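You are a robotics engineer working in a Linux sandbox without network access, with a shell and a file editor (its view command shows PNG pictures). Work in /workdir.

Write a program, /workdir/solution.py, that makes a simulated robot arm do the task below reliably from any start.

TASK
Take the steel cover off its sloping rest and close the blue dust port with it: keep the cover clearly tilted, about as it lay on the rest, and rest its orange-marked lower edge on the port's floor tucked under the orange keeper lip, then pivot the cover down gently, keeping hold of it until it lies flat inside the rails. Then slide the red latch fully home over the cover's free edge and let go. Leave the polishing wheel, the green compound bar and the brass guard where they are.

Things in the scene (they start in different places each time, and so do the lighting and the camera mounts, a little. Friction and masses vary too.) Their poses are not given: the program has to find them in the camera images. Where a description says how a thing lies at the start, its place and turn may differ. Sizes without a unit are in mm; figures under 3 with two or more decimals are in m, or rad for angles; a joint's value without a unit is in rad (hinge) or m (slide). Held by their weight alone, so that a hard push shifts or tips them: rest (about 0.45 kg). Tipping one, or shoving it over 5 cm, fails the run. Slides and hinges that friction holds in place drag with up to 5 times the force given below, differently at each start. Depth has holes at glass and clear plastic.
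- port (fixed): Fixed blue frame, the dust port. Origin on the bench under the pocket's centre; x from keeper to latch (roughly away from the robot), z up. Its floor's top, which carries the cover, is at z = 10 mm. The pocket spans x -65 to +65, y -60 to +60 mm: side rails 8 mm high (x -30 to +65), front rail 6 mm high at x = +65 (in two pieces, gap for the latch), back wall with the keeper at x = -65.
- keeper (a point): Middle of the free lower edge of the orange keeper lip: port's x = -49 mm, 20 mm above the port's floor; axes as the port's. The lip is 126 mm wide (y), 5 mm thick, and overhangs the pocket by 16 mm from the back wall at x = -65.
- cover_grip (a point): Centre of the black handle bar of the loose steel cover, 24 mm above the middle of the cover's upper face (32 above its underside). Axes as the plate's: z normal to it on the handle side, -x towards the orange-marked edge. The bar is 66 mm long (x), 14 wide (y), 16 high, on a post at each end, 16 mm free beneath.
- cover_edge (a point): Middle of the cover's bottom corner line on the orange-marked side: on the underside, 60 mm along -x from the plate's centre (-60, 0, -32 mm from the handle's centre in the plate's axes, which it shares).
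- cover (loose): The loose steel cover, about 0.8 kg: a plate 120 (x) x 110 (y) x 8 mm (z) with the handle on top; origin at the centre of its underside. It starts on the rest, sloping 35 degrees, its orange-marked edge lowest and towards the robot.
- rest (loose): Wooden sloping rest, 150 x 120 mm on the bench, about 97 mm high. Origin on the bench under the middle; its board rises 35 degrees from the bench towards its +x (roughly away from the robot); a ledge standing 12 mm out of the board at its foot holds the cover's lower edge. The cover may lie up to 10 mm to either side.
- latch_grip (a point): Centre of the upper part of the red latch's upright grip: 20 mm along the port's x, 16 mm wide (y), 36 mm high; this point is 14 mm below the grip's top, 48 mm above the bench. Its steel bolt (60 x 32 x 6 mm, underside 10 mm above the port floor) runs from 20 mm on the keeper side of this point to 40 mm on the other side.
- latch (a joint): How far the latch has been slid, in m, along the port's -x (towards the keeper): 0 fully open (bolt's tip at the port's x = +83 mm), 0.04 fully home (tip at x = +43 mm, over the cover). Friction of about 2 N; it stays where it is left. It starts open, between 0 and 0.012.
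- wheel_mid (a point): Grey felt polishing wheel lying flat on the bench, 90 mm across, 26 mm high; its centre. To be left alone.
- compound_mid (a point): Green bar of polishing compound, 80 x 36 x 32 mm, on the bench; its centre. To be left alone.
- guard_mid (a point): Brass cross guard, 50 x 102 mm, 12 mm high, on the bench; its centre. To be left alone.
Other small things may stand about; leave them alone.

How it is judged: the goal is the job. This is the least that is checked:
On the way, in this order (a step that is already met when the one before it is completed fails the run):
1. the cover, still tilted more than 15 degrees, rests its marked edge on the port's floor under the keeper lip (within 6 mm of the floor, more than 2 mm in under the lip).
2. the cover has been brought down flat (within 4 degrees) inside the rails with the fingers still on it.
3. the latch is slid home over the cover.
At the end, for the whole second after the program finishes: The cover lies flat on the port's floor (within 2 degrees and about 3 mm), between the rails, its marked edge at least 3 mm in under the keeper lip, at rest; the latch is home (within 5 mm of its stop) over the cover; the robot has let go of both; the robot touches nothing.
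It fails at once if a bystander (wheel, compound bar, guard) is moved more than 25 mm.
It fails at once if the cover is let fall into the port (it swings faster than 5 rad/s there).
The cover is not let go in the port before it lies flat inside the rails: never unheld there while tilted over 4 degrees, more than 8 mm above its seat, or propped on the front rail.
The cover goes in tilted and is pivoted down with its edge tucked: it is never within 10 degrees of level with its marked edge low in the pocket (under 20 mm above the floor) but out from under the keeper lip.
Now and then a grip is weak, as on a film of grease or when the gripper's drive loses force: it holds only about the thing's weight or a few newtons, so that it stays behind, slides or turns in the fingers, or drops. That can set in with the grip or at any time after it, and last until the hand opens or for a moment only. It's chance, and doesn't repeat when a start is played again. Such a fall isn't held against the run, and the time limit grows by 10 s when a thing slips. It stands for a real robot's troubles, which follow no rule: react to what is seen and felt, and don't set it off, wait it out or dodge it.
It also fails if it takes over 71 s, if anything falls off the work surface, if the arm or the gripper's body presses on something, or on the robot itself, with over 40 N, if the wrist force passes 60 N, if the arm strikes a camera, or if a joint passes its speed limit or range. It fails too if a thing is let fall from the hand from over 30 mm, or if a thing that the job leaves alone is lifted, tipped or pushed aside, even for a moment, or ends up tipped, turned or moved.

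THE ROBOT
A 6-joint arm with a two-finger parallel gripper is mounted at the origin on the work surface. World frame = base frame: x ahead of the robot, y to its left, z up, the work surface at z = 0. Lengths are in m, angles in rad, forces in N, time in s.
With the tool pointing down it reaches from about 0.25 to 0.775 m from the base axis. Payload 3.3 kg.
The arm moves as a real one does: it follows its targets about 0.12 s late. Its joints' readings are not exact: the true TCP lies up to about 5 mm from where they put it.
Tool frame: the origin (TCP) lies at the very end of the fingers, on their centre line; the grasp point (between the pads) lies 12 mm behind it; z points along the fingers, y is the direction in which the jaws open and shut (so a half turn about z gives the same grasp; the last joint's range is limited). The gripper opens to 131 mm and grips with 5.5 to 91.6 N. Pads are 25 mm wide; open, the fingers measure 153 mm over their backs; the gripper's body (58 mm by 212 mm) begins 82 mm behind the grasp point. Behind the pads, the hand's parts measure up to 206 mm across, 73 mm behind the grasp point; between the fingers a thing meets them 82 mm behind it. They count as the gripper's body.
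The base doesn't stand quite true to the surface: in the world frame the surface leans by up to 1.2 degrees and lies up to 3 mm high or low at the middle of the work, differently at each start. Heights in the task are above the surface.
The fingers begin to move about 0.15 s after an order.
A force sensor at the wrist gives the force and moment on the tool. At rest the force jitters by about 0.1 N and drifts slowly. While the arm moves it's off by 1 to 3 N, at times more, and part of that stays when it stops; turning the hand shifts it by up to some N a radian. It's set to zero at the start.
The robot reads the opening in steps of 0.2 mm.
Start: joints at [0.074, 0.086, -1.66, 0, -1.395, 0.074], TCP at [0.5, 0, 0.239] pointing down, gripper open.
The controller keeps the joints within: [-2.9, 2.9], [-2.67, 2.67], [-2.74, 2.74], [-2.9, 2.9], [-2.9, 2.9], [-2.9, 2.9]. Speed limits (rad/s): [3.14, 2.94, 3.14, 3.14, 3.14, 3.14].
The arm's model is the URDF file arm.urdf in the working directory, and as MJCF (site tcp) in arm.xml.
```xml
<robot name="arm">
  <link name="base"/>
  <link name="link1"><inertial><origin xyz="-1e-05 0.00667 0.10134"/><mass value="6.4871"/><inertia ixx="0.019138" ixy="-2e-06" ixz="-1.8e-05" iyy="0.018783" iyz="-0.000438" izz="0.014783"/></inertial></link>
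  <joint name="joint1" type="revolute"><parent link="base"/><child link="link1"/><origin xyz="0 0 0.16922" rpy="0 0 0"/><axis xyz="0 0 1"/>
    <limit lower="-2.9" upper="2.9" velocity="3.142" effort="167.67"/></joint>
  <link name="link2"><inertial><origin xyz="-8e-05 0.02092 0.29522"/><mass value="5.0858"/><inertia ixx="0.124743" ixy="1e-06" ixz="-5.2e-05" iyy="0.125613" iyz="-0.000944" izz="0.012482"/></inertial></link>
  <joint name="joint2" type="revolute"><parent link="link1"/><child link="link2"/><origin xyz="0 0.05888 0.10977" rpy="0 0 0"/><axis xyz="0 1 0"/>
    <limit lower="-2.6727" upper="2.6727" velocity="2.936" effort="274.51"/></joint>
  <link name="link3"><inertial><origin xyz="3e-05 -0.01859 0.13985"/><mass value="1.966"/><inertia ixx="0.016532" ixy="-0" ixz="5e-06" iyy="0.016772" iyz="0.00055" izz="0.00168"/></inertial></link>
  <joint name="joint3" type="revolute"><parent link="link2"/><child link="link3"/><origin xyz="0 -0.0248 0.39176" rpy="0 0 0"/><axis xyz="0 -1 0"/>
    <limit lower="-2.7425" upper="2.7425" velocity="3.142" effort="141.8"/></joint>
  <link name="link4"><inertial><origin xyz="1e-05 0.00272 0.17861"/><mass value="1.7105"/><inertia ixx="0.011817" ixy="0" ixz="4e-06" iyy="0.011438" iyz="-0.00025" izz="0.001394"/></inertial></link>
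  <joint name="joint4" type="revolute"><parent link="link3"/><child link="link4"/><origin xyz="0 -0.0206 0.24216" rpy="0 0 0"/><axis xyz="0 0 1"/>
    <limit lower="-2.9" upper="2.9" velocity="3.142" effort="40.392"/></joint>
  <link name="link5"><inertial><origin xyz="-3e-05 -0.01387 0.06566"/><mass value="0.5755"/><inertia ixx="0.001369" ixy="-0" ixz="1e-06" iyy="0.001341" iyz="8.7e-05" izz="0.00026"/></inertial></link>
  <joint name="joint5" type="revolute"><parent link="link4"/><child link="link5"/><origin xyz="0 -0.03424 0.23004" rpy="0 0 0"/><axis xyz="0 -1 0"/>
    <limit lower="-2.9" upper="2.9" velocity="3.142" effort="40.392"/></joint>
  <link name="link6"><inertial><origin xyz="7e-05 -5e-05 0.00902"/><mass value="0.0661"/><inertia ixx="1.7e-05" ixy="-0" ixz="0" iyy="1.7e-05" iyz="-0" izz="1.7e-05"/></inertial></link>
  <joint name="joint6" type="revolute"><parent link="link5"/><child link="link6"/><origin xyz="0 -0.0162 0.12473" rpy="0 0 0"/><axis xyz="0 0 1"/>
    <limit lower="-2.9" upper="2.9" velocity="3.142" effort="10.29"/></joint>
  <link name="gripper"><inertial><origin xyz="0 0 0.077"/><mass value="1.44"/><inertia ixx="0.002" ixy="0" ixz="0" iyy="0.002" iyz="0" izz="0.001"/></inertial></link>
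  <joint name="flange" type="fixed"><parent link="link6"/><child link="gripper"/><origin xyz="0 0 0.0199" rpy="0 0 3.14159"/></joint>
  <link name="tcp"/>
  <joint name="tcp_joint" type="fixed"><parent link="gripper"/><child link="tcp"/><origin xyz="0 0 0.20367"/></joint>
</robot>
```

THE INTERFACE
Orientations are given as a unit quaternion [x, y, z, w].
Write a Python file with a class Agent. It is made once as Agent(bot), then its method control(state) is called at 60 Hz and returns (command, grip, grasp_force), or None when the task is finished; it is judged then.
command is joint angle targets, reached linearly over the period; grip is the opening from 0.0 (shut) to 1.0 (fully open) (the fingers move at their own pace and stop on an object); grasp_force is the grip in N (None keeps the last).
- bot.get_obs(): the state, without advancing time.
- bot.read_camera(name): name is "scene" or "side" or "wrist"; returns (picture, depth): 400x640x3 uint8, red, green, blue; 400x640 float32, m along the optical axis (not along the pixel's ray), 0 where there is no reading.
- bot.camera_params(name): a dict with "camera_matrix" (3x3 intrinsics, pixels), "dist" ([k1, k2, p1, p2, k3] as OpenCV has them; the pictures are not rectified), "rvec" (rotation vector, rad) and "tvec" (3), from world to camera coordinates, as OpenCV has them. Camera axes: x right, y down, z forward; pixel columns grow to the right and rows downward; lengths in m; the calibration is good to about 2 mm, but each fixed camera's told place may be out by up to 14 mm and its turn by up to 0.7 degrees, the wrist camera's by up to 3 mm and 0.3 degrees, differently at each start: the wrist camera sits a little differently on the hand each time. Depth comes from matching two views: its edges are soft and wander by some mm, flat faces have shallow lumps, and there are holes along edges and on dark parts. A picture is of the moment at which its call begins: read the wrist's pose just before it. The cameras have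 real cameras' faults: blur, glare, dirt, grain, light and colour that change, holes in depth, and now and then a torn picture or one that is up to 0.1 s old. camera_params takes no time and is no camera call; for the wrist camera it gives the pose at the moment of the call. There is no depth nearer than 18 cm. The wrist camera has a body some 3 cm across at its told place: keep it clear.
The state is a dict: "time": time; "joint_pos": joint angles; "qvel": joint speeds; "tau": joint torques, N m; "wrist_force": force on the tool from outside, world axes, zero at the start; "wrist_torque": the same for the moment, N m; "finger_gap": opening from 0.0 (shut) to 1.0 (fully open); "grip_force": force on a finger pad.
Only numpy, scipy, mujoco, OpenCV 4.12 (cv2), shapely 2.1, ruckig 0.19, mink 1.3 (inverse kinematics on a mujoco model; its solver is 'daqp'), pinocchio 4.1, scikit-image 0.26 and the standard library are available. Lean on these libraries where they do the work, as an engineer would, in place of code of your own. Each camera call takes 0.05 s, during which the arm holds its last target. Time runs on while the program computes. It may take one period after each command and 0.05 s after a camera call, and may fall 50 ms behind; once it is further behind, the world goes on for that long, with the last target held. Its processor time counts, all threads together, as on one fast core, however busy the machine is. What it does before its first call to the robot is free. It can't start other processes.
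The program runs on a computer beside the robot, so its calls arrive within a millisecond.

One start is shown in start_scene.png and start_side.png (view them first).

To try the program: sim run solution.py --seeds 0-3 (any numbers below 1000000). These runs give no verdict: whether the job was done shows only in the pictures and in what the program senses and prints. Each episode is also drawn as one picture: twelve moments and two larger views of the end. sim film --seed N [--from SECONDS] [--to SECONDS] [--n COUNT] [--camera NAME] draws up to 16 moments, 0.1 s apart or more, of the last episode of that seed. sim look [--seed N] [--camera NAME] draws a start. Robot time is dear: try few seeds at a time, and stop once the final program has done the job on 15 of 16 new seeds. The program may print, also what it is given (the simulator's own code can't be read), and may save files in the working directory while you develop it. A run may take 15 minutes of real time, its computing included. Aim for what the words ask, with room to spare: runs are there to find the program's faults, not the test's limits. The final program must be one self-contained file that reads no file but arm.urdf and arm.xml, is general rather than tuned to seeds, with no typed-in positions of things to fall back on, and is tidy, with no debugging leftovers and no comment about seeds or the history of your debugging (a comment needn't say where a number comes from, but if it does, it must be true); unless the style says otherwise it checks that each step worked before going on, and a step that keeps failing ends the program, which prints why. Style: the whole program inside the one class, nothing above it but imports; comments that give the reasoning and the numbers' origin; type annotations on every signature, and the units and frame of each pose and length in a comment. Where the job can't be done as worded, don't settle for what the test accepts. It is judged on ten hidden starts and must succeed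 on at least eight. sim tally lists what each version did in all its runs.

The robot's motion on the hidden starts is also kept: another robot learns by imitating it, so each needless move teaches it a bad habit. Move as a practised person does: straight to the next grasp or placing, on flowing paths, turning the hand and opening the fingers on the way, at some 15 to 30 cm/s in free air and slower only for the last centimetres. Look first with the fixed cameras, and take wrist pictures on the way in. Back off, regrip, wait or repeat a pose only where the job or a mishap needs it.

View /workdir/start_scene.png

View /workdir/start_side.png

```bash
cd /workdir; ls -la; cat arm.xml; sim --help; nproc; python -V
```

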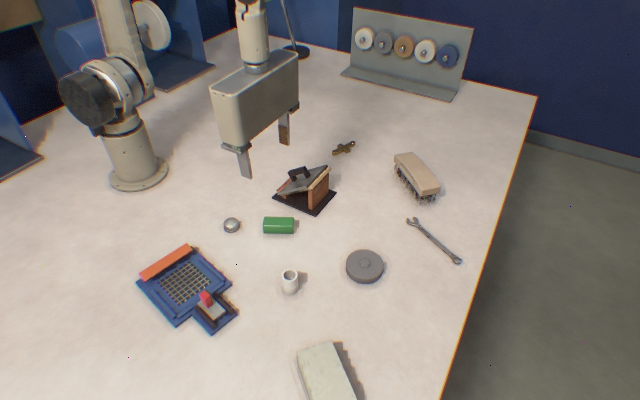

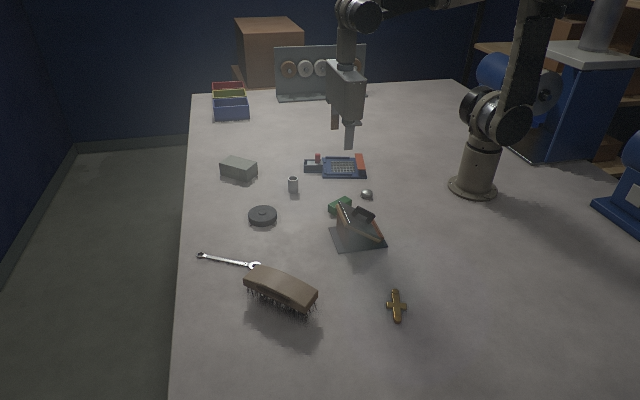

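```text
total 640
drwxr-xr-x  3 agent agent   4096 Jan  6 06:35 .
drwxr-xr-x 23 root  root    4096 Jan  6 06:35 ..
-rw-r--r--  1 agent agent   3051 Jan  1  1970 arm.urdf
-rw-r--r--  1 agent agent   2087 Jan  1  1970 arm.xml
drwxr-xr-x  2 agent agent   4096 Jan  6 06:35 pics
-rw-r--r--  1 agent agent 323898 Jan  1  1970 start_scene.png
-rw-r--r--  1 agent agent 305303 Jan  1  1970 start_side.png
<mujoco model="arm">
  <compiler angle="radian" eulerseq="XYZ"/>
  <worldbody>
    <body name="link1" pos="0 0 0.16922" euler="0 0 0">
      <joint name="joint1" axis="0 0 1" range="-2.9 2.9" armature="4.3"/>
      <inertial pos="-1e-05 0.00667 0.10134" mass="6.4871" fullinertia="0.019138 0.018783 0.014783 -2e-06 -1.8e-05 -0.000438"/>
      <body name="link2" pos="0 0.05888 0.10977" euler="0 0 0">
        <joint name="joint2" axis="0 1 0" range="-2.6727 2.6727" armature="11.4"/>
        <inertial pos="-8e-05 0.02092 0.29522" mass="5.0858" fullinertia="0.124743 0.125613 0.012482 1e-06 -5.2e-05 -0.000944"/>
        <body name="link3" pos="0 -0.0248 0.39176" euler="0 0 0">
          <joint name="joint3" axis="0 -1 0" range="-2.7425 2.7425" armature="3.92"/>
          <inertial pos="3e-05 -0.01859 0.13985" mass="1.966" fullinertia="0.016532 0.016772 0.00168 -0 5e-06 0.00055"/>
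          <body name="link4" pos="0 -0.0206 0.24216" euler="0 0 0">
            <joint name="joint4" axis="0 0 1" range="-2.9 2.9" armature="0.588"/>
            <inertial pos="1e-05 0.00272 0.17861" mass="1.7105" fullinertia="0.011817 0.011438 0.001394 0 4e-06 -0.00025"/>
            <body name="link5" pos="0 -0.03424 0.23004" euler="0 0 0">
              <joint name="joint5" axis="0 -1 0" range="-2.9 2.9" armature="0.346"/>
              <inertial pos="-3e-05 -0.01387 0.06566" mass="0.5755" fullinertia="0.001369 0.001341 0.00026 -0 1e-06 8.7e-05"/>
              <body name="link6" pos="0 -0.0162 0.12473" euler="0 0 0">
                <joint name="joint6" axis="0 0 1" range="-2.9 2.9" armature="0.0303"/>
                <inertial pos="7e-05 -5e-05 0.00902" mass="0.0661" fullinertia="1.7e-05 1.7e-05 1.7e-05 -0 0 -0"/>
                <body name="gripper" pos="0 0 0.0199" euler="0 0 3.14159">
                  <inertial pos="0 0 0.077" mass="1.44" diaginertia="0.002 0.002 0.001"/>
                  <site name="tcp" pos="0 0 0.20367"/>
                </body>
              </body>
            </body>
          </body>
        </body>
      </body>
    </body>
  </worldbody>
</mujoco>usage: sim [-h] {run,look,film,tally} ...

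positional arguments:
  {run,look,film,tally}

options:
  -h, --help            show this help message and exit
4
Python 3.13.15
```

```bash
cd /workdir; sim run --help; sim look --help; sim film --help; sim tally; for s in 1 2 3; do sim look --seed $s; done; sim look --seed 1 --camera wrist; ls pics; python -c "import matplotlib; print(matplotlib.__version__)"
```

```text
usage: sim run [-h] [--seeds SEEDS] [--film] program

positional arguments:
  program

options:
  -h, --help     show this help message and exit
  --seeds SEEDS
  --film
usage: sim look [-h] [--seed SEED] [--camera CAMERA]

options:
  -h, --help       show this help message and exit
  --seed SEED
  --camera CAMERA
usage: sim film [-h] [--seed SEED] [--from START] [--to STOP] [--n N]
                [--camera CAMERA]

options:
  -h, --help       show this help message and exit
  --seed SEED
  --from START
  --to STOP
  --n N
  --camera CAMERA
no runs yet
picture: /workdir/pics/look_1.png
picture: /workdir/pics/look_2.png
picture: /workdir/pics/look_3.png
picture: /workdir/pics/look_4.png
look_1.png
look_2.png
look_3.png
look_4.png
Traceback (most recent call last):
  File "<string>", line 1, in <module>
    import matplotlib; print(matplotlib.__version__)
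    ^^^^^^^^^^^^^^^^^
ModuleNotFoundError: No module named 'matplotlib'
```

View /workdir/pics/look_1.png

View /workdir/pics/look_2.png

View /workdir/pics/look_3.png

View /workdir/pics/look_4.png

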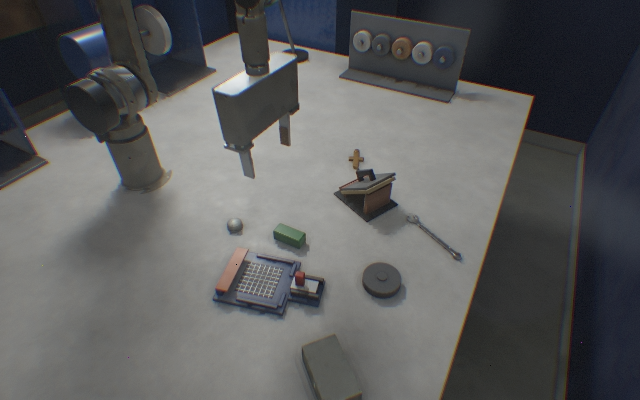

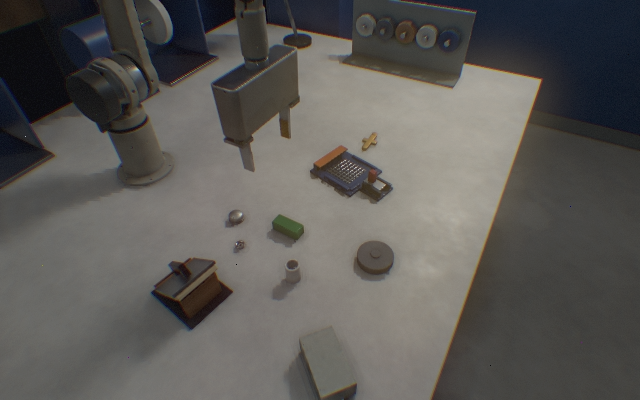

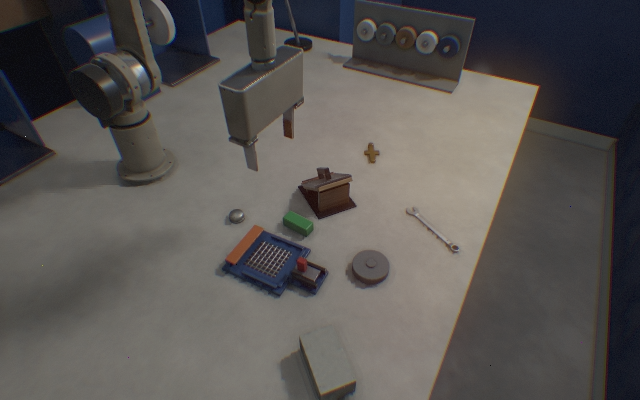

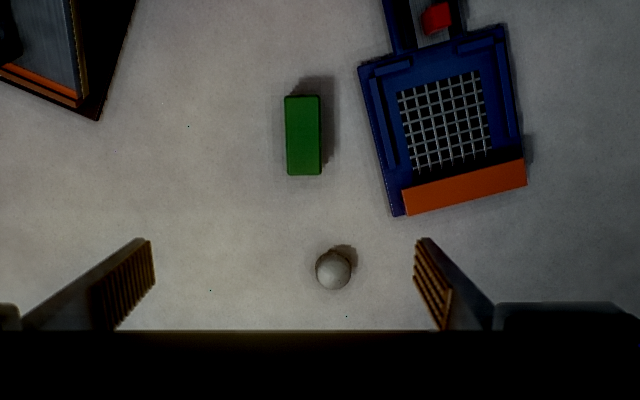

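```bash
cd /workdir; mkdir -p data; cat > probe.py <<'E'
import numpy as np, pickle, os, time
class Agent:
    def __init__(s, bot): s.bot=bot
    def control(s, st):
        d={'st':st}
        for n in ['scene','side','wrist']:
            d[n]=[(s.bot.camera_params(n),)+tuple(s.bot.read_camera(n)) for _ in range(2)]
        k=len([f for f in os.listdir('data') if f.startswith('start')])
        fn='data/start_%d_%d.pkl'%(time.time()*1000%1e8,os.getpid())
        pickle.dump(d,open(fn,'wb')); print(fn, st)
        return None
E
time sim run probe.py --seeds 0-7; ls data
```

```text
seed 0: ran (1.6 s)
  peaks (forces smoothed over 0.04 s; joint_speed as a share of its limit): {'wrist_N': 0.01, 'joint_speed': 0.0}
  printed:
    data/start_17360366_1216.pkl {'time': 0.0, 'joint_pos': array([ 7.39997614e-02,  8.64948190e-02, -1.66078065e+00,  1.18995339e-04,
           -1.39520163e+00,  7.39848744e-02]), 'qvel': array([ 0.00132752, -0.00087601, -0.0030805 , -0.00104293, -0.00221744,
           -0.00019159]), 'tau': array([-2.46061994e-01, -2.24076378e+01,  1.91247866e+01, -1.01075377e+00,
            8.68987615e-03,  2.46556987e-03]), 'wrist_force': array([0., 0., 0.]), 'wrist_torque': array([-3.72108151e-05, -5.23568056e-04,  3.16711762e-04]), 'grip_force': 0.0, 'finger_gap': 0.9999695075468823}
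seed 1: ran (1.6 s)
  peaks (forces smoothed over 0.04 s; joint_speed as a share of its limit): {'wrist_N': 0.02, 'joint_speed': 0.0}
  printed:
    data/start_17359755_1217.pkl {'time': 0.0, 'joint_pos': array([ 7.40031005e-02,  8.64920855e-02, -1.66079166e+00,  1.07665739e-04,
           -1.39520781e+00,  7.40033366e-02]), 'qvel': array([-5.67872446e-04,  5.77184407e-04, -1.60124669e-03, -9.74979608e-05,
            2.56836814e-03,  2.36766030e-03]), 'tau': array([-7.12846572e-02, -2.19021580e+01,  1.92391950e+01, -9.74654618e-01,
            7.56302399e-02,  5.61862962e-03]), 'wrist_force': array([0., 0., 0.]), 'wrist_torque': array([0.00606845, 0.0040454 , 0.00228666]), 'grip_force': 0.0, 'finger_gap': 0.9999695075468823}
seed 2: ran (1.6 s)
  peaks (forces smoothed over 0.04 s; joint_speed as a share of its limit): {'wrist_N': 0.01, 'joint_speed': 0.0}
  printed:
    data/start_17359264_1218.pkl {'time': 0.0, 'joint_pos': array([ 7.40170448e-02,  8.65026344e-02, -1.66078583e+00,  1.19103706e-04,
           -1.39520541e+00,  7.40091906e-02]), 'qvel': array([-0.00098563, -0.00141076,  0.00155314,  0.001006  ,  0.00113423,
           -0.00219318]), 'tau': array([-2.81487306e-01, -2.87719372e+01,  1.90974534e+01, -1.01858438e+00,
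           -5.13083802e-03, -4.35715436e-03]), 'wrist_force': array([0., 0., 0.]), 'wrist_torque': array([-9.31576154e-05,  8.81613420e-04,  6.64818907e-04]), 'grip_force': 0.0, 'finger_gap': 0.9999695075468823}
seed 3: ran (1.6 s)
  peaks (forces smoothed over 0.04 s; joint_speed as a share of its limit): {'wrist_N': 0.01, 'joint_speed': 0.0}
  printed:
    data/start_17359152_1220.pkl {'time': 0.0, 'joint_pos': array([ 7.40040824e-02,  8.65105892e-02, -1.66079193e+00,  1.14182666e-04,
           -1.39518086e+00,  7.39994114e-02]), 'qvel': array([-1.29987975e-03,  1.49913391e-03,  1.64221528e-04,  1.70891243e-03,
            8.97108731e-05, -1.53344589e-03]), 'tau': array([-1.01883360e-02, -2.30161859e+01,  1.89907943e+01, -9.76650031e-01,
           -5.51879133e-02, -7.77530187e-04]), 'wrist_force': array([0., 0., 0.]), 'wrist_torque': array([-0.00477735,  0.00074827,  0.0036419 ]), 'grip_force': 0.0, 'finger_gap': 0.9999695075468823}
seed 4: ran (1.6 s)
  peaks (forces smoothed over 0.04 s; joint_speed as a share of its limit): {'wrist_N': 0.01, 'joint_speed': 0.0}
  printed:
    data/start_17364636_2447.pkl {'time': 0.0, 'joint_pos': array([ 7.40027424e-02,  8.64940245e-02, -1.66078860e+00,  1.17862903e-04,
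           -1.39520417e+00,  7.39992862e-02]), 'qvel': array([-0.00036419,  0.0007089 , -0.00085039, -0.00149485, -0.00173528,
            0.00061311]), 'tau': array([ 9.35161135e-03, -2.81475561e+01,  1.92051848e+01, -9.63008884e-01,
            4.99658999e-02, -3.26194940e-03]), 'wrist_force': array([0., 0., 0.]), 'wrist_torque': array([ 0.00084747, -0.00158504,  0.00741722]), 'grip_force': 0.0, 'finger_gap': 0.9999695075468823}
seed 5: ran (1.6 s)
  peaks (forces smoothed over 0.04 s; joint_speed as a share of its limit): {'wrist_N': 0.01, 'joint_speed': 0.0}
  printed:
    data/start_17364896_2450.pkl {'time': 0.0, 'joint_pos': array([ 7.40130256e-02,  8.64943161e-02, -1.66079002e+00,  1.09235657e-04,
           -1.39519662e+00,  7.39905224e-02]), 'qvel': array([ 0.0007583 ,  0.00313064, -0.00141044, -0.00258691,  0.00109945,
           -0.00015437]), 'tau': array([-3.81568252e-01, -2.24483457e+01,  1.91127858e+01, -1.02643199e+00,
            6.50889683e-04,  2.86035696e-03]), 'wrist_force': array([0., 0., 0.]), 'wrist_torque': array([-0.00713827, -0.00251061, -0.00060899]), 'grip_force': 0.0, 'finger_gap': 0.9999695075468823}
seed 6: ran (1.6 s)
  peaks (forces smoothed over 0.04 s; joint_speed as a share of its limit): {'wrist_N': 0.01, 'joint_speed': 0.0}
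  printed:
    data/start_17365367_2480.pkl {'time': 0.0, 'joint_pos': array([ 7.39973650e-02,  8.64852110e-02, -1.66079102e+00,  1.12384790e-04,
           -1.39521648e+00,  7.40080216e-02]), 'qvel': array([-0.0015876 ,  0.00254288,  0.00012826, -0.00147645, -0.00075221,
            0.0007641 ]), 'tau': array([-1.60367765e-01, -2.19935567e+01,  1.92186656e+01, -9.82493380e-01,
            6.59040538e-02,  2.69975211e-03]), 'wrist_force': array([0., 0., 0.]), 'wrist_torque': array([ 0.00088291, -0.00477704,  0.00329395]), 'grip_force': 0.0, 'finger_gap': 0.9999695075468823}
seed 7: ran (1.6 s)
  peaks (forces smoothed over 0.04 s; joint_speed as a share of its limit): {'wrist_N': 0.01, 'joint_speed': 0.0}
  printed:
    data/start_17365756_2483.pkl {'time': 0.0, 'joint_pos': array([ 7.40030125e-02,  8.65069882e-02, -1.66079092e+00,  1.05509007e-04,
           -1.39519332e+00,  7.39927605e-02]), 'qvel': array([-0.00118935,  0.00013453,  0.00026388,  0.00031994,  0.00217134,
           -0.0018181 ]), 'tau': array([-2.99647556e-01, -2.27173474e+01,  1.90511355e+01, -1.01024686e+00,
           -2.86733399e-02, -8.36232047e-03]), 'wrist_force': array([0., 0., 0.]), 'wrist_torque': array([ 0.00562938, -0.00196217, -0.00519763]), 'grip_force': 0.0, 'finger_gap': 0.9999695075468823}
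8 run
start_17359152_1220.pkl
start_17359264_1218.pkl
start_17359755_1217.pkl
start_17360366_1216.pkl
start_17364636_2447.pkl
start_17364896_2450.pkl
start_17365367_2480.pkl
start_17365756_2483.pkl

real	0m11.126s
user	0m0.022s
sys	0m0.004s
```

```bash
cd /workdir/data; mv start_17360366* s0.pkl; mv start_17359755* s1.pkl; mv start_17359264* s2.pkl; mv start_17359152* s3.pkl; mv start_17364636* s4.pkl; mv start_17364896* s5.pkl; mv start_17365367* s6.pkl; mv start_17365756* s7.pkl; cd ..
cat > lib.py <<'E'
import numpy as np, cv2, pickle, mujoco
np.set_printoptions(precision=4,suppress=True,linewidth=160)
def pose(p):
    R=cv2.Rodrigues(np.array(p['rvec'],float))[0]; t=np.array(p['tvec'],float).ravel()
    return R.T,-R.T@t
def cloud(p,d):
    u,v=np.meshgrid(np.arange(640.),np.arange(400.))
    n=cv2.undistortPoints(np.stack([u,v],-1).reshape(-1,1,2),np.array(p['camera_matrix'],float),np.array(p['dist'],float)).reshape(400,640,2)
    r=np.concatenate([n,np.ones((400,640,1))],-1)
    R,c=pose(p)
    return (r*d[...,None])@R.T+c
def hmap(z,valid,lo=-.01,hi=.13):
    o=cv2.applyColorMap(np.clip((z-lo)/(hi-lo)*255,0,255).astype(np.uint8),cv2.COLORMAP_TURBO); o[~valid]=0; return o
def top(P,img,valid,res=.002):
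    o=np.zeros((400,500,3),np.uint8);h=np.zeros((400,500,3),np.uint8)
    m=valid&(P[...,2]<.16)&(P[...,2]>-.05)
    p=P[m];c=img[m][:,::-1];i=np.argsort(p[:,2]);p=p[i];c=c[i]
    r=((.95-p[:,0])/res).astype(int);k=((.5-p[:,1])/res).astype(int)
    ok=(r>=0)&(r<400)&(k>=0)&(k<500)
    o[r[ok],k[ok]]=c[ok]; h[r[ok],k[ok]]=hmap(p[ok,2][:,None],np.ones((ok.sum(),1),bool))[:,0]
    return o,h
E
cat > v1.py <<'E'
from lib import *
m=mujoco.MjModel.from_xml_path('arm.xml');D=mujoco.MjData(m)
for s in range(8):
    d=pickle.load(open(f'data/s{s}.pkl','rb'))
    D.qpos[:]=d['st']['joint_pos'];mujoco.mj_kinematics(m,D);Rt=D.site_xmat[0].reshape(3,3);pt=D.site_xpos[0]
    R,c=pose(d['wrist'][0][0])
    if s<2:
        print(Rt,pt);print(Rt.T@R,Rt.T@(c-pt))
        for n in ['scene','side','wrist']: print(n,d[n][0][0],pose(d[n][0][0])[1])
for s in [0,2]:
    d=pickle.load(open(f'data/s{s}.pkl','rb'))
    rows=[]
    for n in ['scene','side','wrist']:
        p,img,dep=d[n][0];P=cloud(p,dep)
        rows.append(np.hstack([img[...,::-1],hmap(P[...,2],dep>0)]))
    cv2.imwrite(f'pics/a{s}.png',np.vstack(rows))
rows=[]
for s in range(8):
    d=pickle.load(open(f'data/s{s}.pkl','rb'))
    rows.append(np.hstack([d[n][0][1][...,::-1] for n in ['scene','side','wrist']]))
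cv2.imwrite('pics/b.png',np.vstack(rows[4:]))
E
python v1.py
```

View /workdir/pics/a0.png

View /workdir/pics/b.png

```text
[[ 1.     -0.     -0.0009]
 [-0.     -1.      0.0001]
 [-0.0009 -0.0001 -1.    ]] [0.4998 0.     0.2381]
[[-0.0001 -0.9637 -0.2671]
 [ 1.     -0.0004  0.001 ]
 [-0.0011 -0.2671  0.9637]] [ 0.0815  0.0165 -0.1836]
scene {'camera_matrix': array([[386.4222,   0.    , 321.1   ],
       [  0.    , 386.5611, 199.5778],
       [  0.    ,   0.    ,   1.    ]]), 'dist': array([ 0.0087, -0.0566, -0.0003,  0.0001,  0.0376]), 'rvec': array([ 2.2553,  0.5958, -0.2535]), 'tvec': array([-0.55  , -0.0753,  1.225 ])} [ 0.9426 -0.5574  0.7807]
side {'camera_matrix': array([[386.4222,   0.    , 321.1   ],
       [  0.    , 386.5611, 199.5778],
       [  0.    ,   0.    ,   1.    ]]), 'dist': array([ 0.0087, -0.0566, -0.0003,  0.0001,  0.0376]), 'rvec': array([ 0.2835,  2.6518, -1.3992]), 'tvec': array([ 0.5546, -0.0479,  1.3716])} [0.8211 1.0022 0.7158]
wrist {'camera_matrix': array([[395.59,   0.  , 319.12],
       [  0.  , 395.01, 199.96],
       [  0.  ,   0.  ,   1.  ]]), 'dist': array([-0.0541,  0.0592,  0.0005, -0.0001, -0.0202]), 'rvec': array([-2.0757,  2.0762,  0.2823]), 'tvec': array([-0.0169,  0.4472,  0.5619])} [ 0.5815 -0.0165  0.4216]
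[[ 1.     -0.     -0.0009]
 [-0.     -1.      0.    ]
 [-0.0009 -0.     -1.    ]] [0.4998 0.     0.2381]
[[-0.0001 -0.9637 -0.2671]
 [ 1.     -0.0004  0.001 ]
 [-0.0011 -0.2671  0.9637]] [ 0.0815  0.0165 -0.1836]
scene {'camera_matrix': array([[386.4222,   0.    , 321.1   ],
       [  0.    , 386.5611, 199.5778],
       [  0.    ,   0.    ,   1.    ]]), 'dist': array([ 0.0087, -0.0566, -0.0003,  0.0001,  0.0376]), 'rvec': array([ 2.224 ,  0.5747, -0.2708]), 'tvec': array([-0.5593, -0.0705,  1.2104])} [ 0.9608 -0.5669  0.7338]
side {'camera_matrix': array([[386.4222,   0.    , 321.1   ],
       [  0.    , 386.5611, 199.5778],
       [  0.    ,   0.    ,   1.    ]]), 'dist': array([ 0.0087, -0.0566, -0.0003,  0.0001,  0.0376]), 'rvec': array([ 0.3439,  2.6431, -1.419 ]), 'tvec': array([ 0.5428, -0.0704,  1.397 ])} [0.8325 1.0244 0.7133]
wrist {'camera_matrix': array([[395.59,   0.  , 319.12],
       [  0.  , 395.01, 199.96],
       [  0.  ,   0.  ,   1.  ]]), 'dist': array([-0.0541,  0.0592,  0.0005, -0.0001, -0.0202]), 'rvec': array([-2.0757,  2.0762,  0.2823]), 'tvec': array([-0.0169,  0.4472,  0.5619])} [ 0.5815 -0.0165  0.4216]
```

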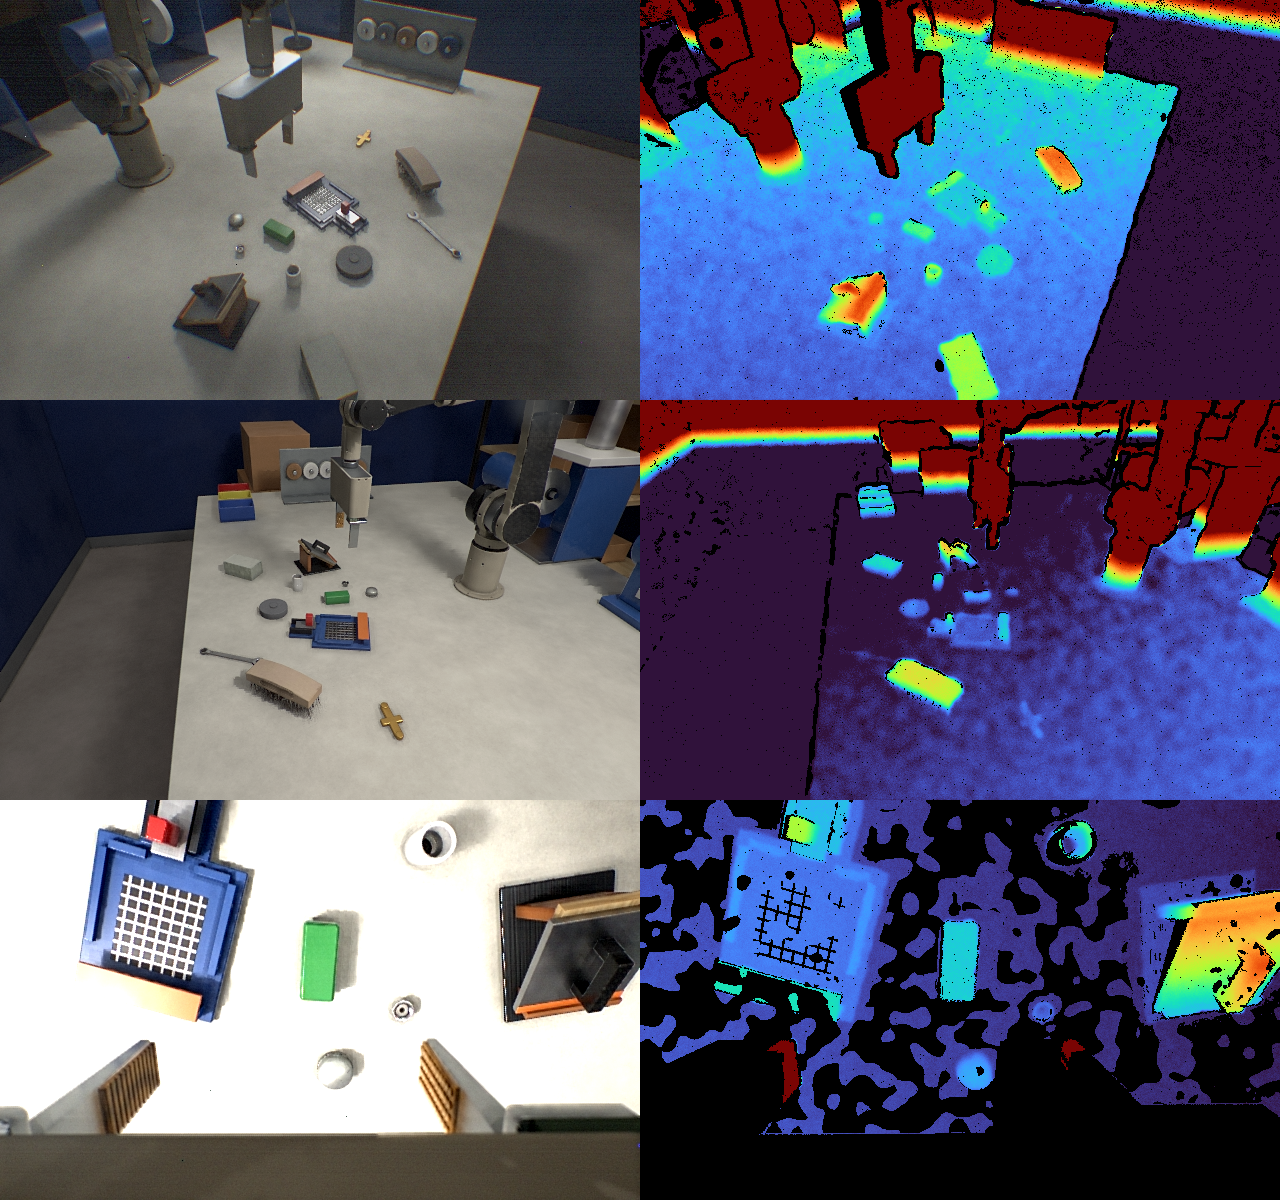

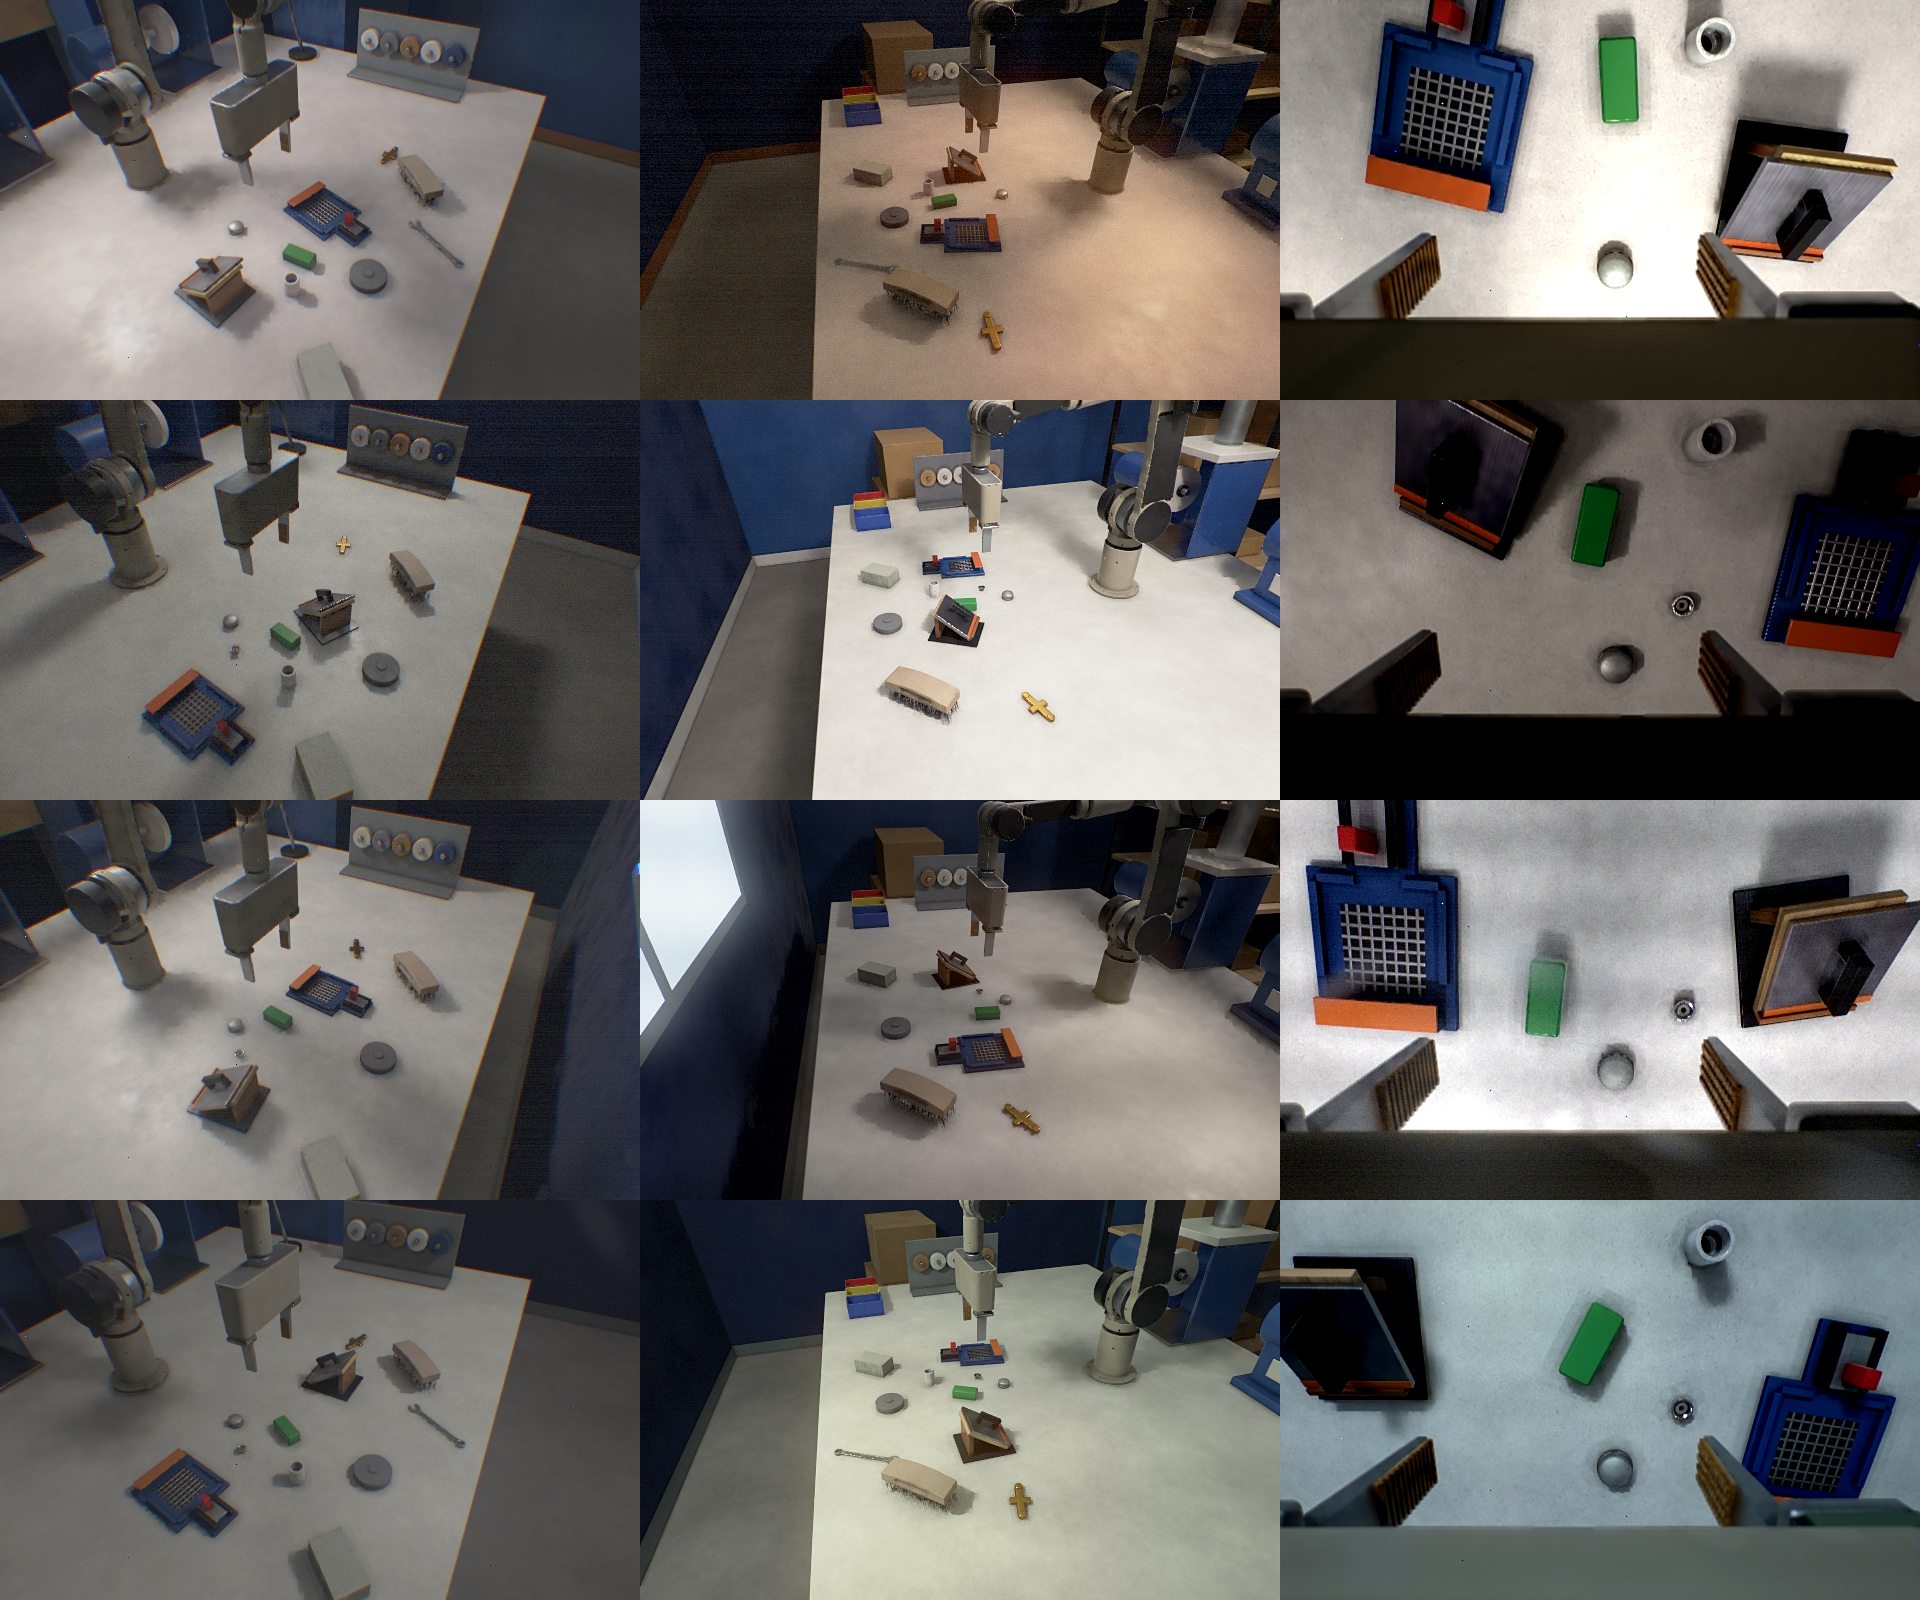

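```bash
cd /workdir; cat >> lib.py <<'E'
def bench(P,valid):
    p=P[::4,::4][valid[::4,::4]]
    p=p[(p[:,0]>.25)&(p[:,0]<.8)&(abs(p[:,1])<.45)&(abs(p[:,2])<.07)]
    A=np.c_[p[:,:2]-[.55,0],np.ones(len(p))];c=np.array([0,0,np.median(p[:,2])])
    for t in [.02,.01,.006,.004,.003]:
        m=abs(p[:,2]-A@c)<t;c=np.linalg.lstsq(A[m],p[m,2],rcond=None)[0]
    return c,np.std((p[:,2]-A@c)[m])
E
cat > v2.py <<'E'
from lib import *
rows=[]
for s in range(8):
    d=pickle.load(open(f'data/s{s}.pkl','rb'));r=[]
    for n in ['scene','side','wrist']:
        p,img,dep=d[n][0];P=cloud(p,dep);c,sd=bench(P,dep>0);print(s,n,c,sd)
        P[...,2]-=(P[...,:2]-[.55,0])@c[:2]+c[2]
        o,h=top(P,img,dep>0,.002);r+=[cv2.dilate(h,np.ones((2,2)))[50:350,30:470]]
    r+=[o[50:350,30:470]]
    rows.append(np.hstack(r))
cv2.imwrite('pics/b.png',np.vstack(rows[:5]))
E
python v2.py
```

View /workdir/pics/b.png

```text
0 scene [-0.009   0.0204  0.0146] 0.0014981720541536983
0 side [-0.01    0.0159 -0.0095] 0.0014761642967750534
0 wrist [-0.0056  0.0157 -0.002 ] 0.0009595610997365747
1 scene [-0.0132  0.0044 -0.0025] 0.001504885006882783
1 side [-0.021  -0.0038 -0.001 ] 0.0015785810113335974
1 wrist [-0.0221  0.0005 -0.0008] 0.000914754810263511
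2 scene [ 0.0037  0.0243 -0.0042] 0.0015165554100674543
2 side [ 0.0128  0.0188 -0.014 ] 0.001567362246117012
2 wrist [-0.0009  0.012  -0.0047] 0.0009323436793848759
3 scene [ 0.0223  0.0023 -0.012 ] 0.0015036003544831999
3 side [ 0.0231 -0.0064  0.0054] 0.0015443490745645728
3 wrist [ 0.0144  0.0084 -0.005 ] 0.0009177883534004412
4 scene [-0.0182 -0.0018  0.0133] 0.0015153610373593556
4 side [-0.0172  0.001  -0.006 ] 0.0015611564337422333
4 wrist [-0.0175 -0.0021 -0.0014] 0.000923323538155436
5 scene [-0.006   0.0128 -0.0023] 0.0015146843638447023
5 side [ 0.0019  0.023  -0.0087] 0.0015524940850902393
5 wrist [-0.0043  0.017  -0.0051] 0.0009354135315424426
6 scene [-0.0097  0.0055  0.0056] 0.0015162506520384103
6 side [-0.0064  0.0023  0.0037] 0.0015848460229936413
6 wrist [-0.0201  0.0055  0.0008] 0.0009159608469957544
7 scene [0.0019 0.02   0.0067] 0.001491199088254047
7 side [0.008  0.0157 0.0029] 0.0015564697004108446
7 wrist [ 0.0017  0.0157 -0.0038] 0.0009414231470731608
```

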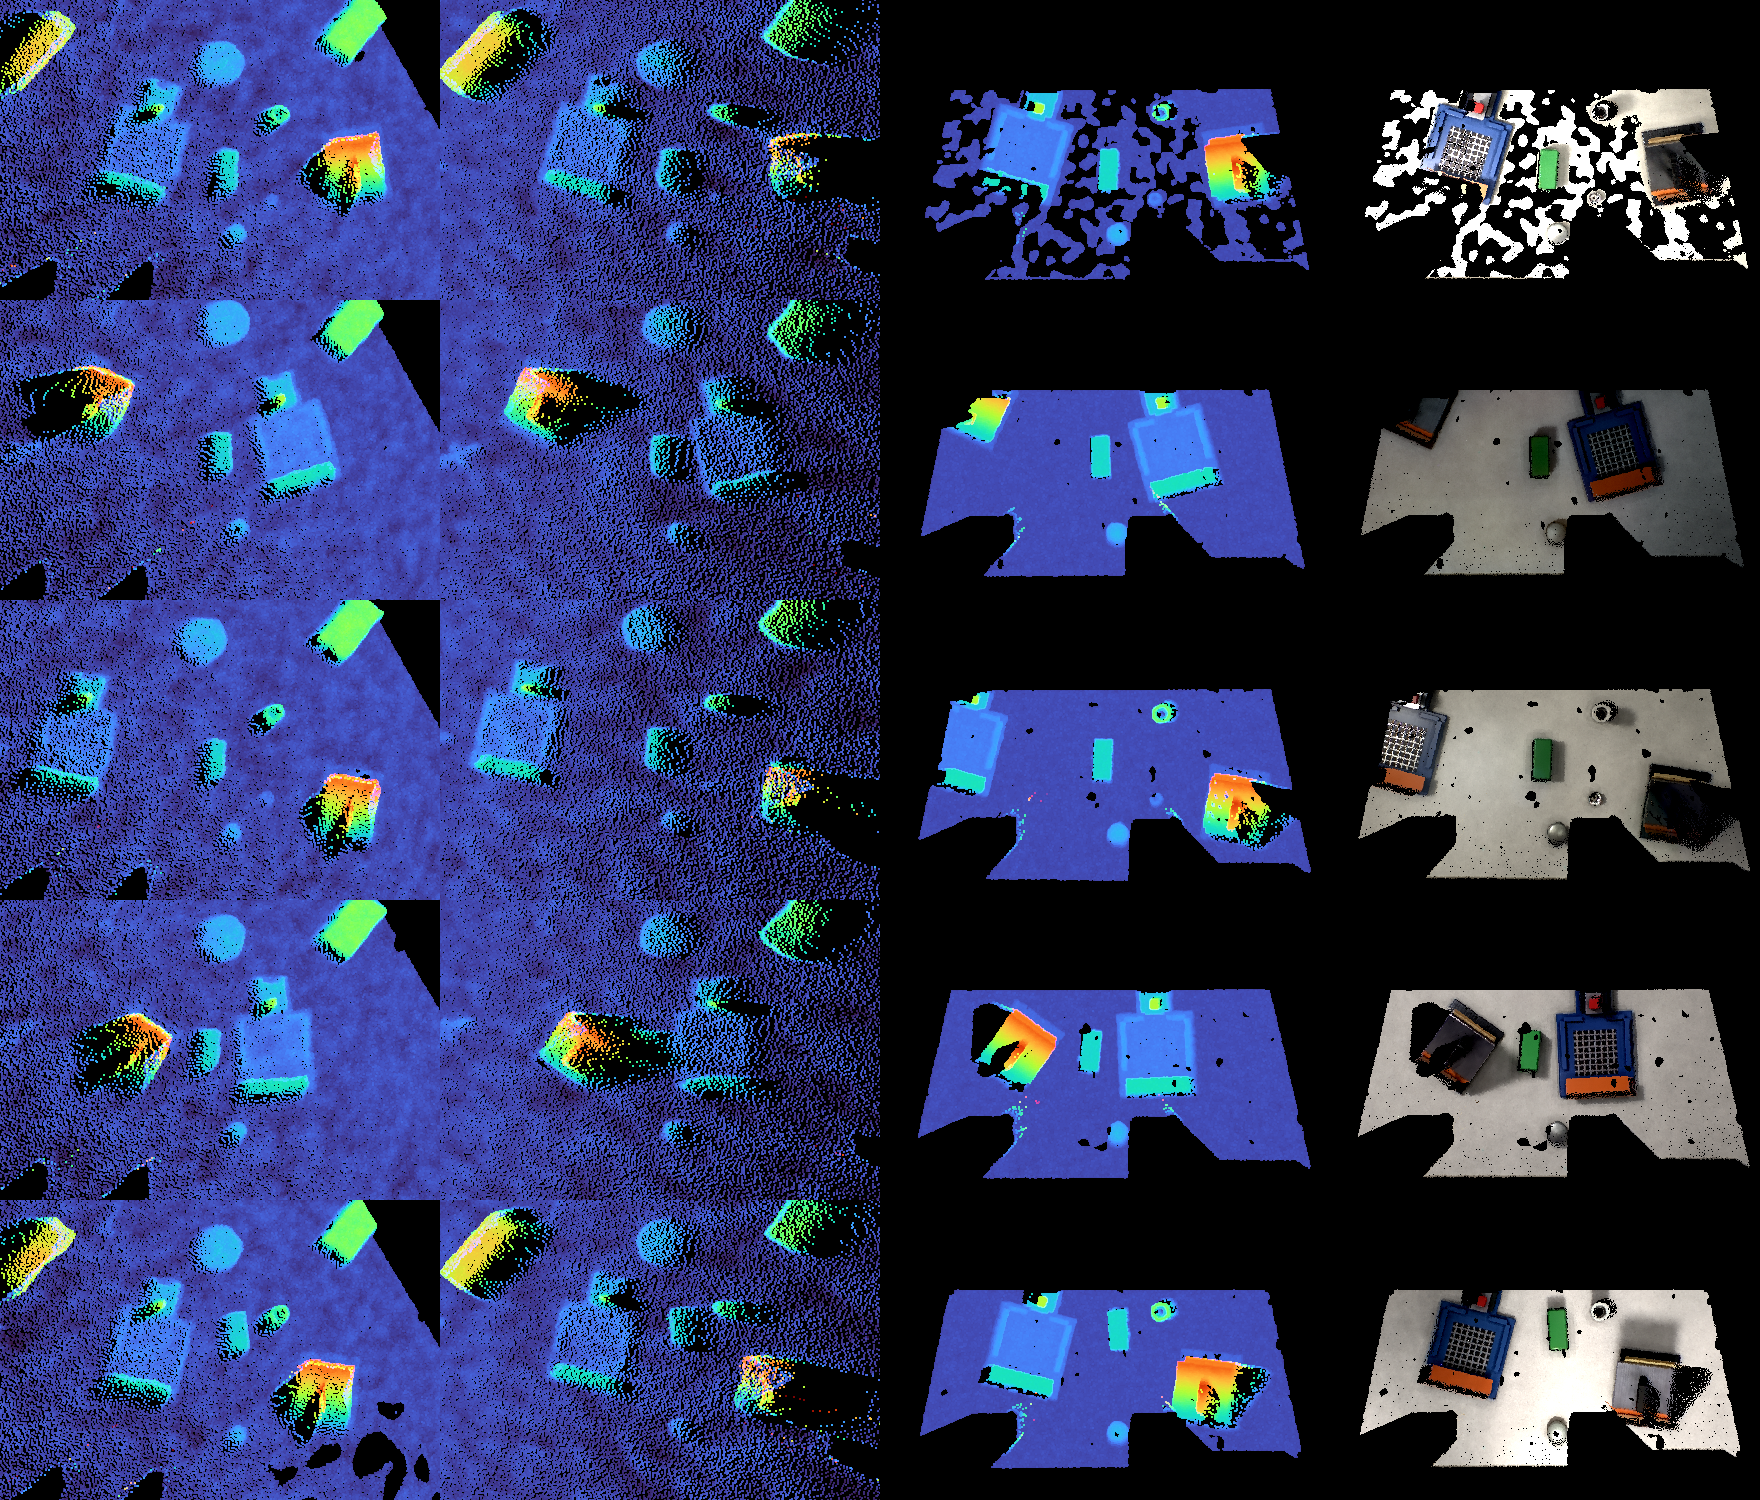

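```bash
cd /workdir; cat > coarse.py <<'E'
from lib import *
CELL=.005;X0,Y0,NX,NY=.2,-.55,140,220
def relief(P,valid):
    c,_=bench(P,valid);p=P[valid];h=p[:,2]-((p[:,:2]-[.55,0])@c[:2]+c[2])
    i=((p[:,0]-X0)/CELL).astype(int);j=((p[:,1]-Y0)/CELL).astype(int)
    ok=(p[:,0]>X0)&(i<NX)&(p[:,1]>Y0)&(j<NY)&(h<.14)&(h>-.02)
    H=np.full((NX,NY),-1,np.float32);np.maximum.at(H,(i[ok],j[ok]),h[ok].astype(np.float32))
    return H,c
def port_h(x,y):
    h=np.full(x.shape,np.nan)
    for x0,x1,w,z in [(-.095,.095,.095,0),(0,.17,.05,0),(-.078,.078,.076,.011),(.078,.152,.032,.022),(-.075,-.049,.063,.035),(.088,.11,.009,.055)]:
        h[(x>x0)&(x<x1)&(abs(y)<w)]=z
    return h
def rest_h(x,y):
    h=np.full(x.shape,np.nan)
    h[(abs(x)<.09)&(abs(y)<.085)]=0.003
    m=(x>-.06)&(x<.055)&(abs(y)<.057);h[m]=(.072+.7*x)[m].clip(0,.1)
    m=(x>-.046)&(x<.008)&(abs(y)<.007);h[m]=(.111+.7*x)[m]
    return h
def emb(H,ok,w):
    return np.dstack([np.where(ok,f(H*k),0) for k in (w,w*.43) for f in (np.cos,np.sin)]).astype(np.float32)
def match(H,fn,w):
    E=emb(H,H>-.5,w);n=34;g=np.arange(-n,n+1)*CELL;gx,gy=np.meshgrid(g,g,indexing='ij');best=[]
    E=cv2.copyMakeBorder(E,n,n,n,n,cv2.BORDER_CONSTANT)
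    for a in np.radians(np.arange(-50,51,5)):
        T=fn(gx*np.cos(a)+gy*np.sin(a),-gx*np.sin(a)+gy*np.cos(a));ok=~np.isnan(T)
        K=emb(np.nan_to_num(T),ok,w); K[ok]-=K[ok].mean(0)
        S=cv2.matchTemplate(E,K,cv2.TM_CCORR)/(K**2).sum()
        i,j=np.unravel_index(S.argmax(),S.shape);best.append((S[i,j],X0+(i+.5)*CELL,Y0+(j+.5)*CELL,np.degrees(a)))
    return np.array(max(best))
if __name__=='__main__':
  import time
  for s in range(8):
    d=pickle.load(open(f'data/s{s}.pkl','rb'))
    for n in ['scene','side','wrist']:
        p,img,dep=d[n][0];H,c=relief(cloud(p,dep),dep>0);t=time.time()
        print(s,n,match(H,port_h,140),match(H,rest_h,60),round(time.time()-t,3))
E
python coarse.py
```

```text
0 scene [  0.627    0.5425   0.1525 -15.    ] [ 0.7799  0.5225 -0.2675 10.    ] 0.307
0 side [  0.6233   0.5425   0.1525 -15.    ] [ 0.566   0.7125  0.3725 45.    ] 0.295
0 wrist [  0.5623   0.5425   0.1475 -15.    ] [ 0.6713  0.5175 -0.2725  5.    ] 0.295
1 scene [ 0.7149  0.5575 -0.1475 15.    ] [  0.5712   0.6575   0.2375 -25.    ] 0.27
1 side [ 0.4144  0.5475 -0.1475 15.    ] [  0.6556   0.6475   0.2425 -25.    ] 0.298
1 wrist [ 0.695   0.5475 -0.1475 15.    ] [  0.3933   0.6375   0.2475 -25.    ] 0.291
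2 scene [  0.5838   0.5575   0.2925 -15.    ] [  0.7805   0.4425  -0.2575 -10.    ] 0.328
2 side [  0.6591   0.5775   0.2925 -15.    ] [  0.3726   0.4625  -0.2625 -10.    ] 0.317
2 wrist [  0.4638   0.5525   0.2775 -15.    ] [  0.7142   0.4375  -0.2675 -10.    ] 0.318
3 scene [ 0.6916  0.5425 -0.1075  5.    ] [  0.54     0.5575   0.1625 -30.    ] 0.331
3 side [ 0.4192  0.5425 -0.1025  0.    ] [  0.6157   0.5575   0.1675 -35.    ] 0.319
3 wrist [ 0.6866  0.5425 -0.1125  5.    ] [  0.7567   0.5575   0.1575 -35.    ] 0.335
4 scene [  0.6631   0.5425   0.1475 -15.    ] [ 0.7729  0.4725 -0.2075 -5.    ] 0.324
4 side [  0.6205   0.5575   0.1425 -15.    ] [ 0.538   0.7175  0.3675 45.    ] 0.316
4 wrist [  0.6753   0.5525   0.1425 -15.    ] [ 0.7314  0.4725 -0.2075 -5.    ] 0.325
5 scene [ 0.7236  0.4925 -0.2925 -5.    ] [  0.6105   0.6075   0.1025 -25.    ] 0.316
5 side [  0.4099   0.4925  -0.2875 -10.    ] [  0.5962   0.6075   0.1075 -30.    ] 0.313
5 wrist [ 0.6842  0.4875 -0.2925 -5.    ] [  0.6944   0.6025   0.1075 -25.    ] 0.288
6 scene [ 0.6153  0.5275  0.2125 -5.    ] [ 0.7414  0.5275 -0.2275 10.    ] 0.269
6 side [ 0.5968  0.5225  0.2225 -5.    ] [ 0.5334  0.7175  0.3825 45.    ] 0.247
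6 wrist [ 0.7143  0.5225  0.2075 -5.    ] [ 0.769   0.5175 -0.2325 10.    ] 0.251
7 scene [  0.73     0.3975  -0.2525 -10.    ] [0.5864 0.5475 0.2325 5.    ] 0.256
7 side [  0.3939   0.4075  -0.2525 -10.    ] [ 0.6592  0.5525  0.2325 -5.    ] 0.258
7 wrist [  0.5476   0.4025  -0.2625 -10.    ] [ 0.6557  0.5375  0.2275 -5.    ] 0.263
```

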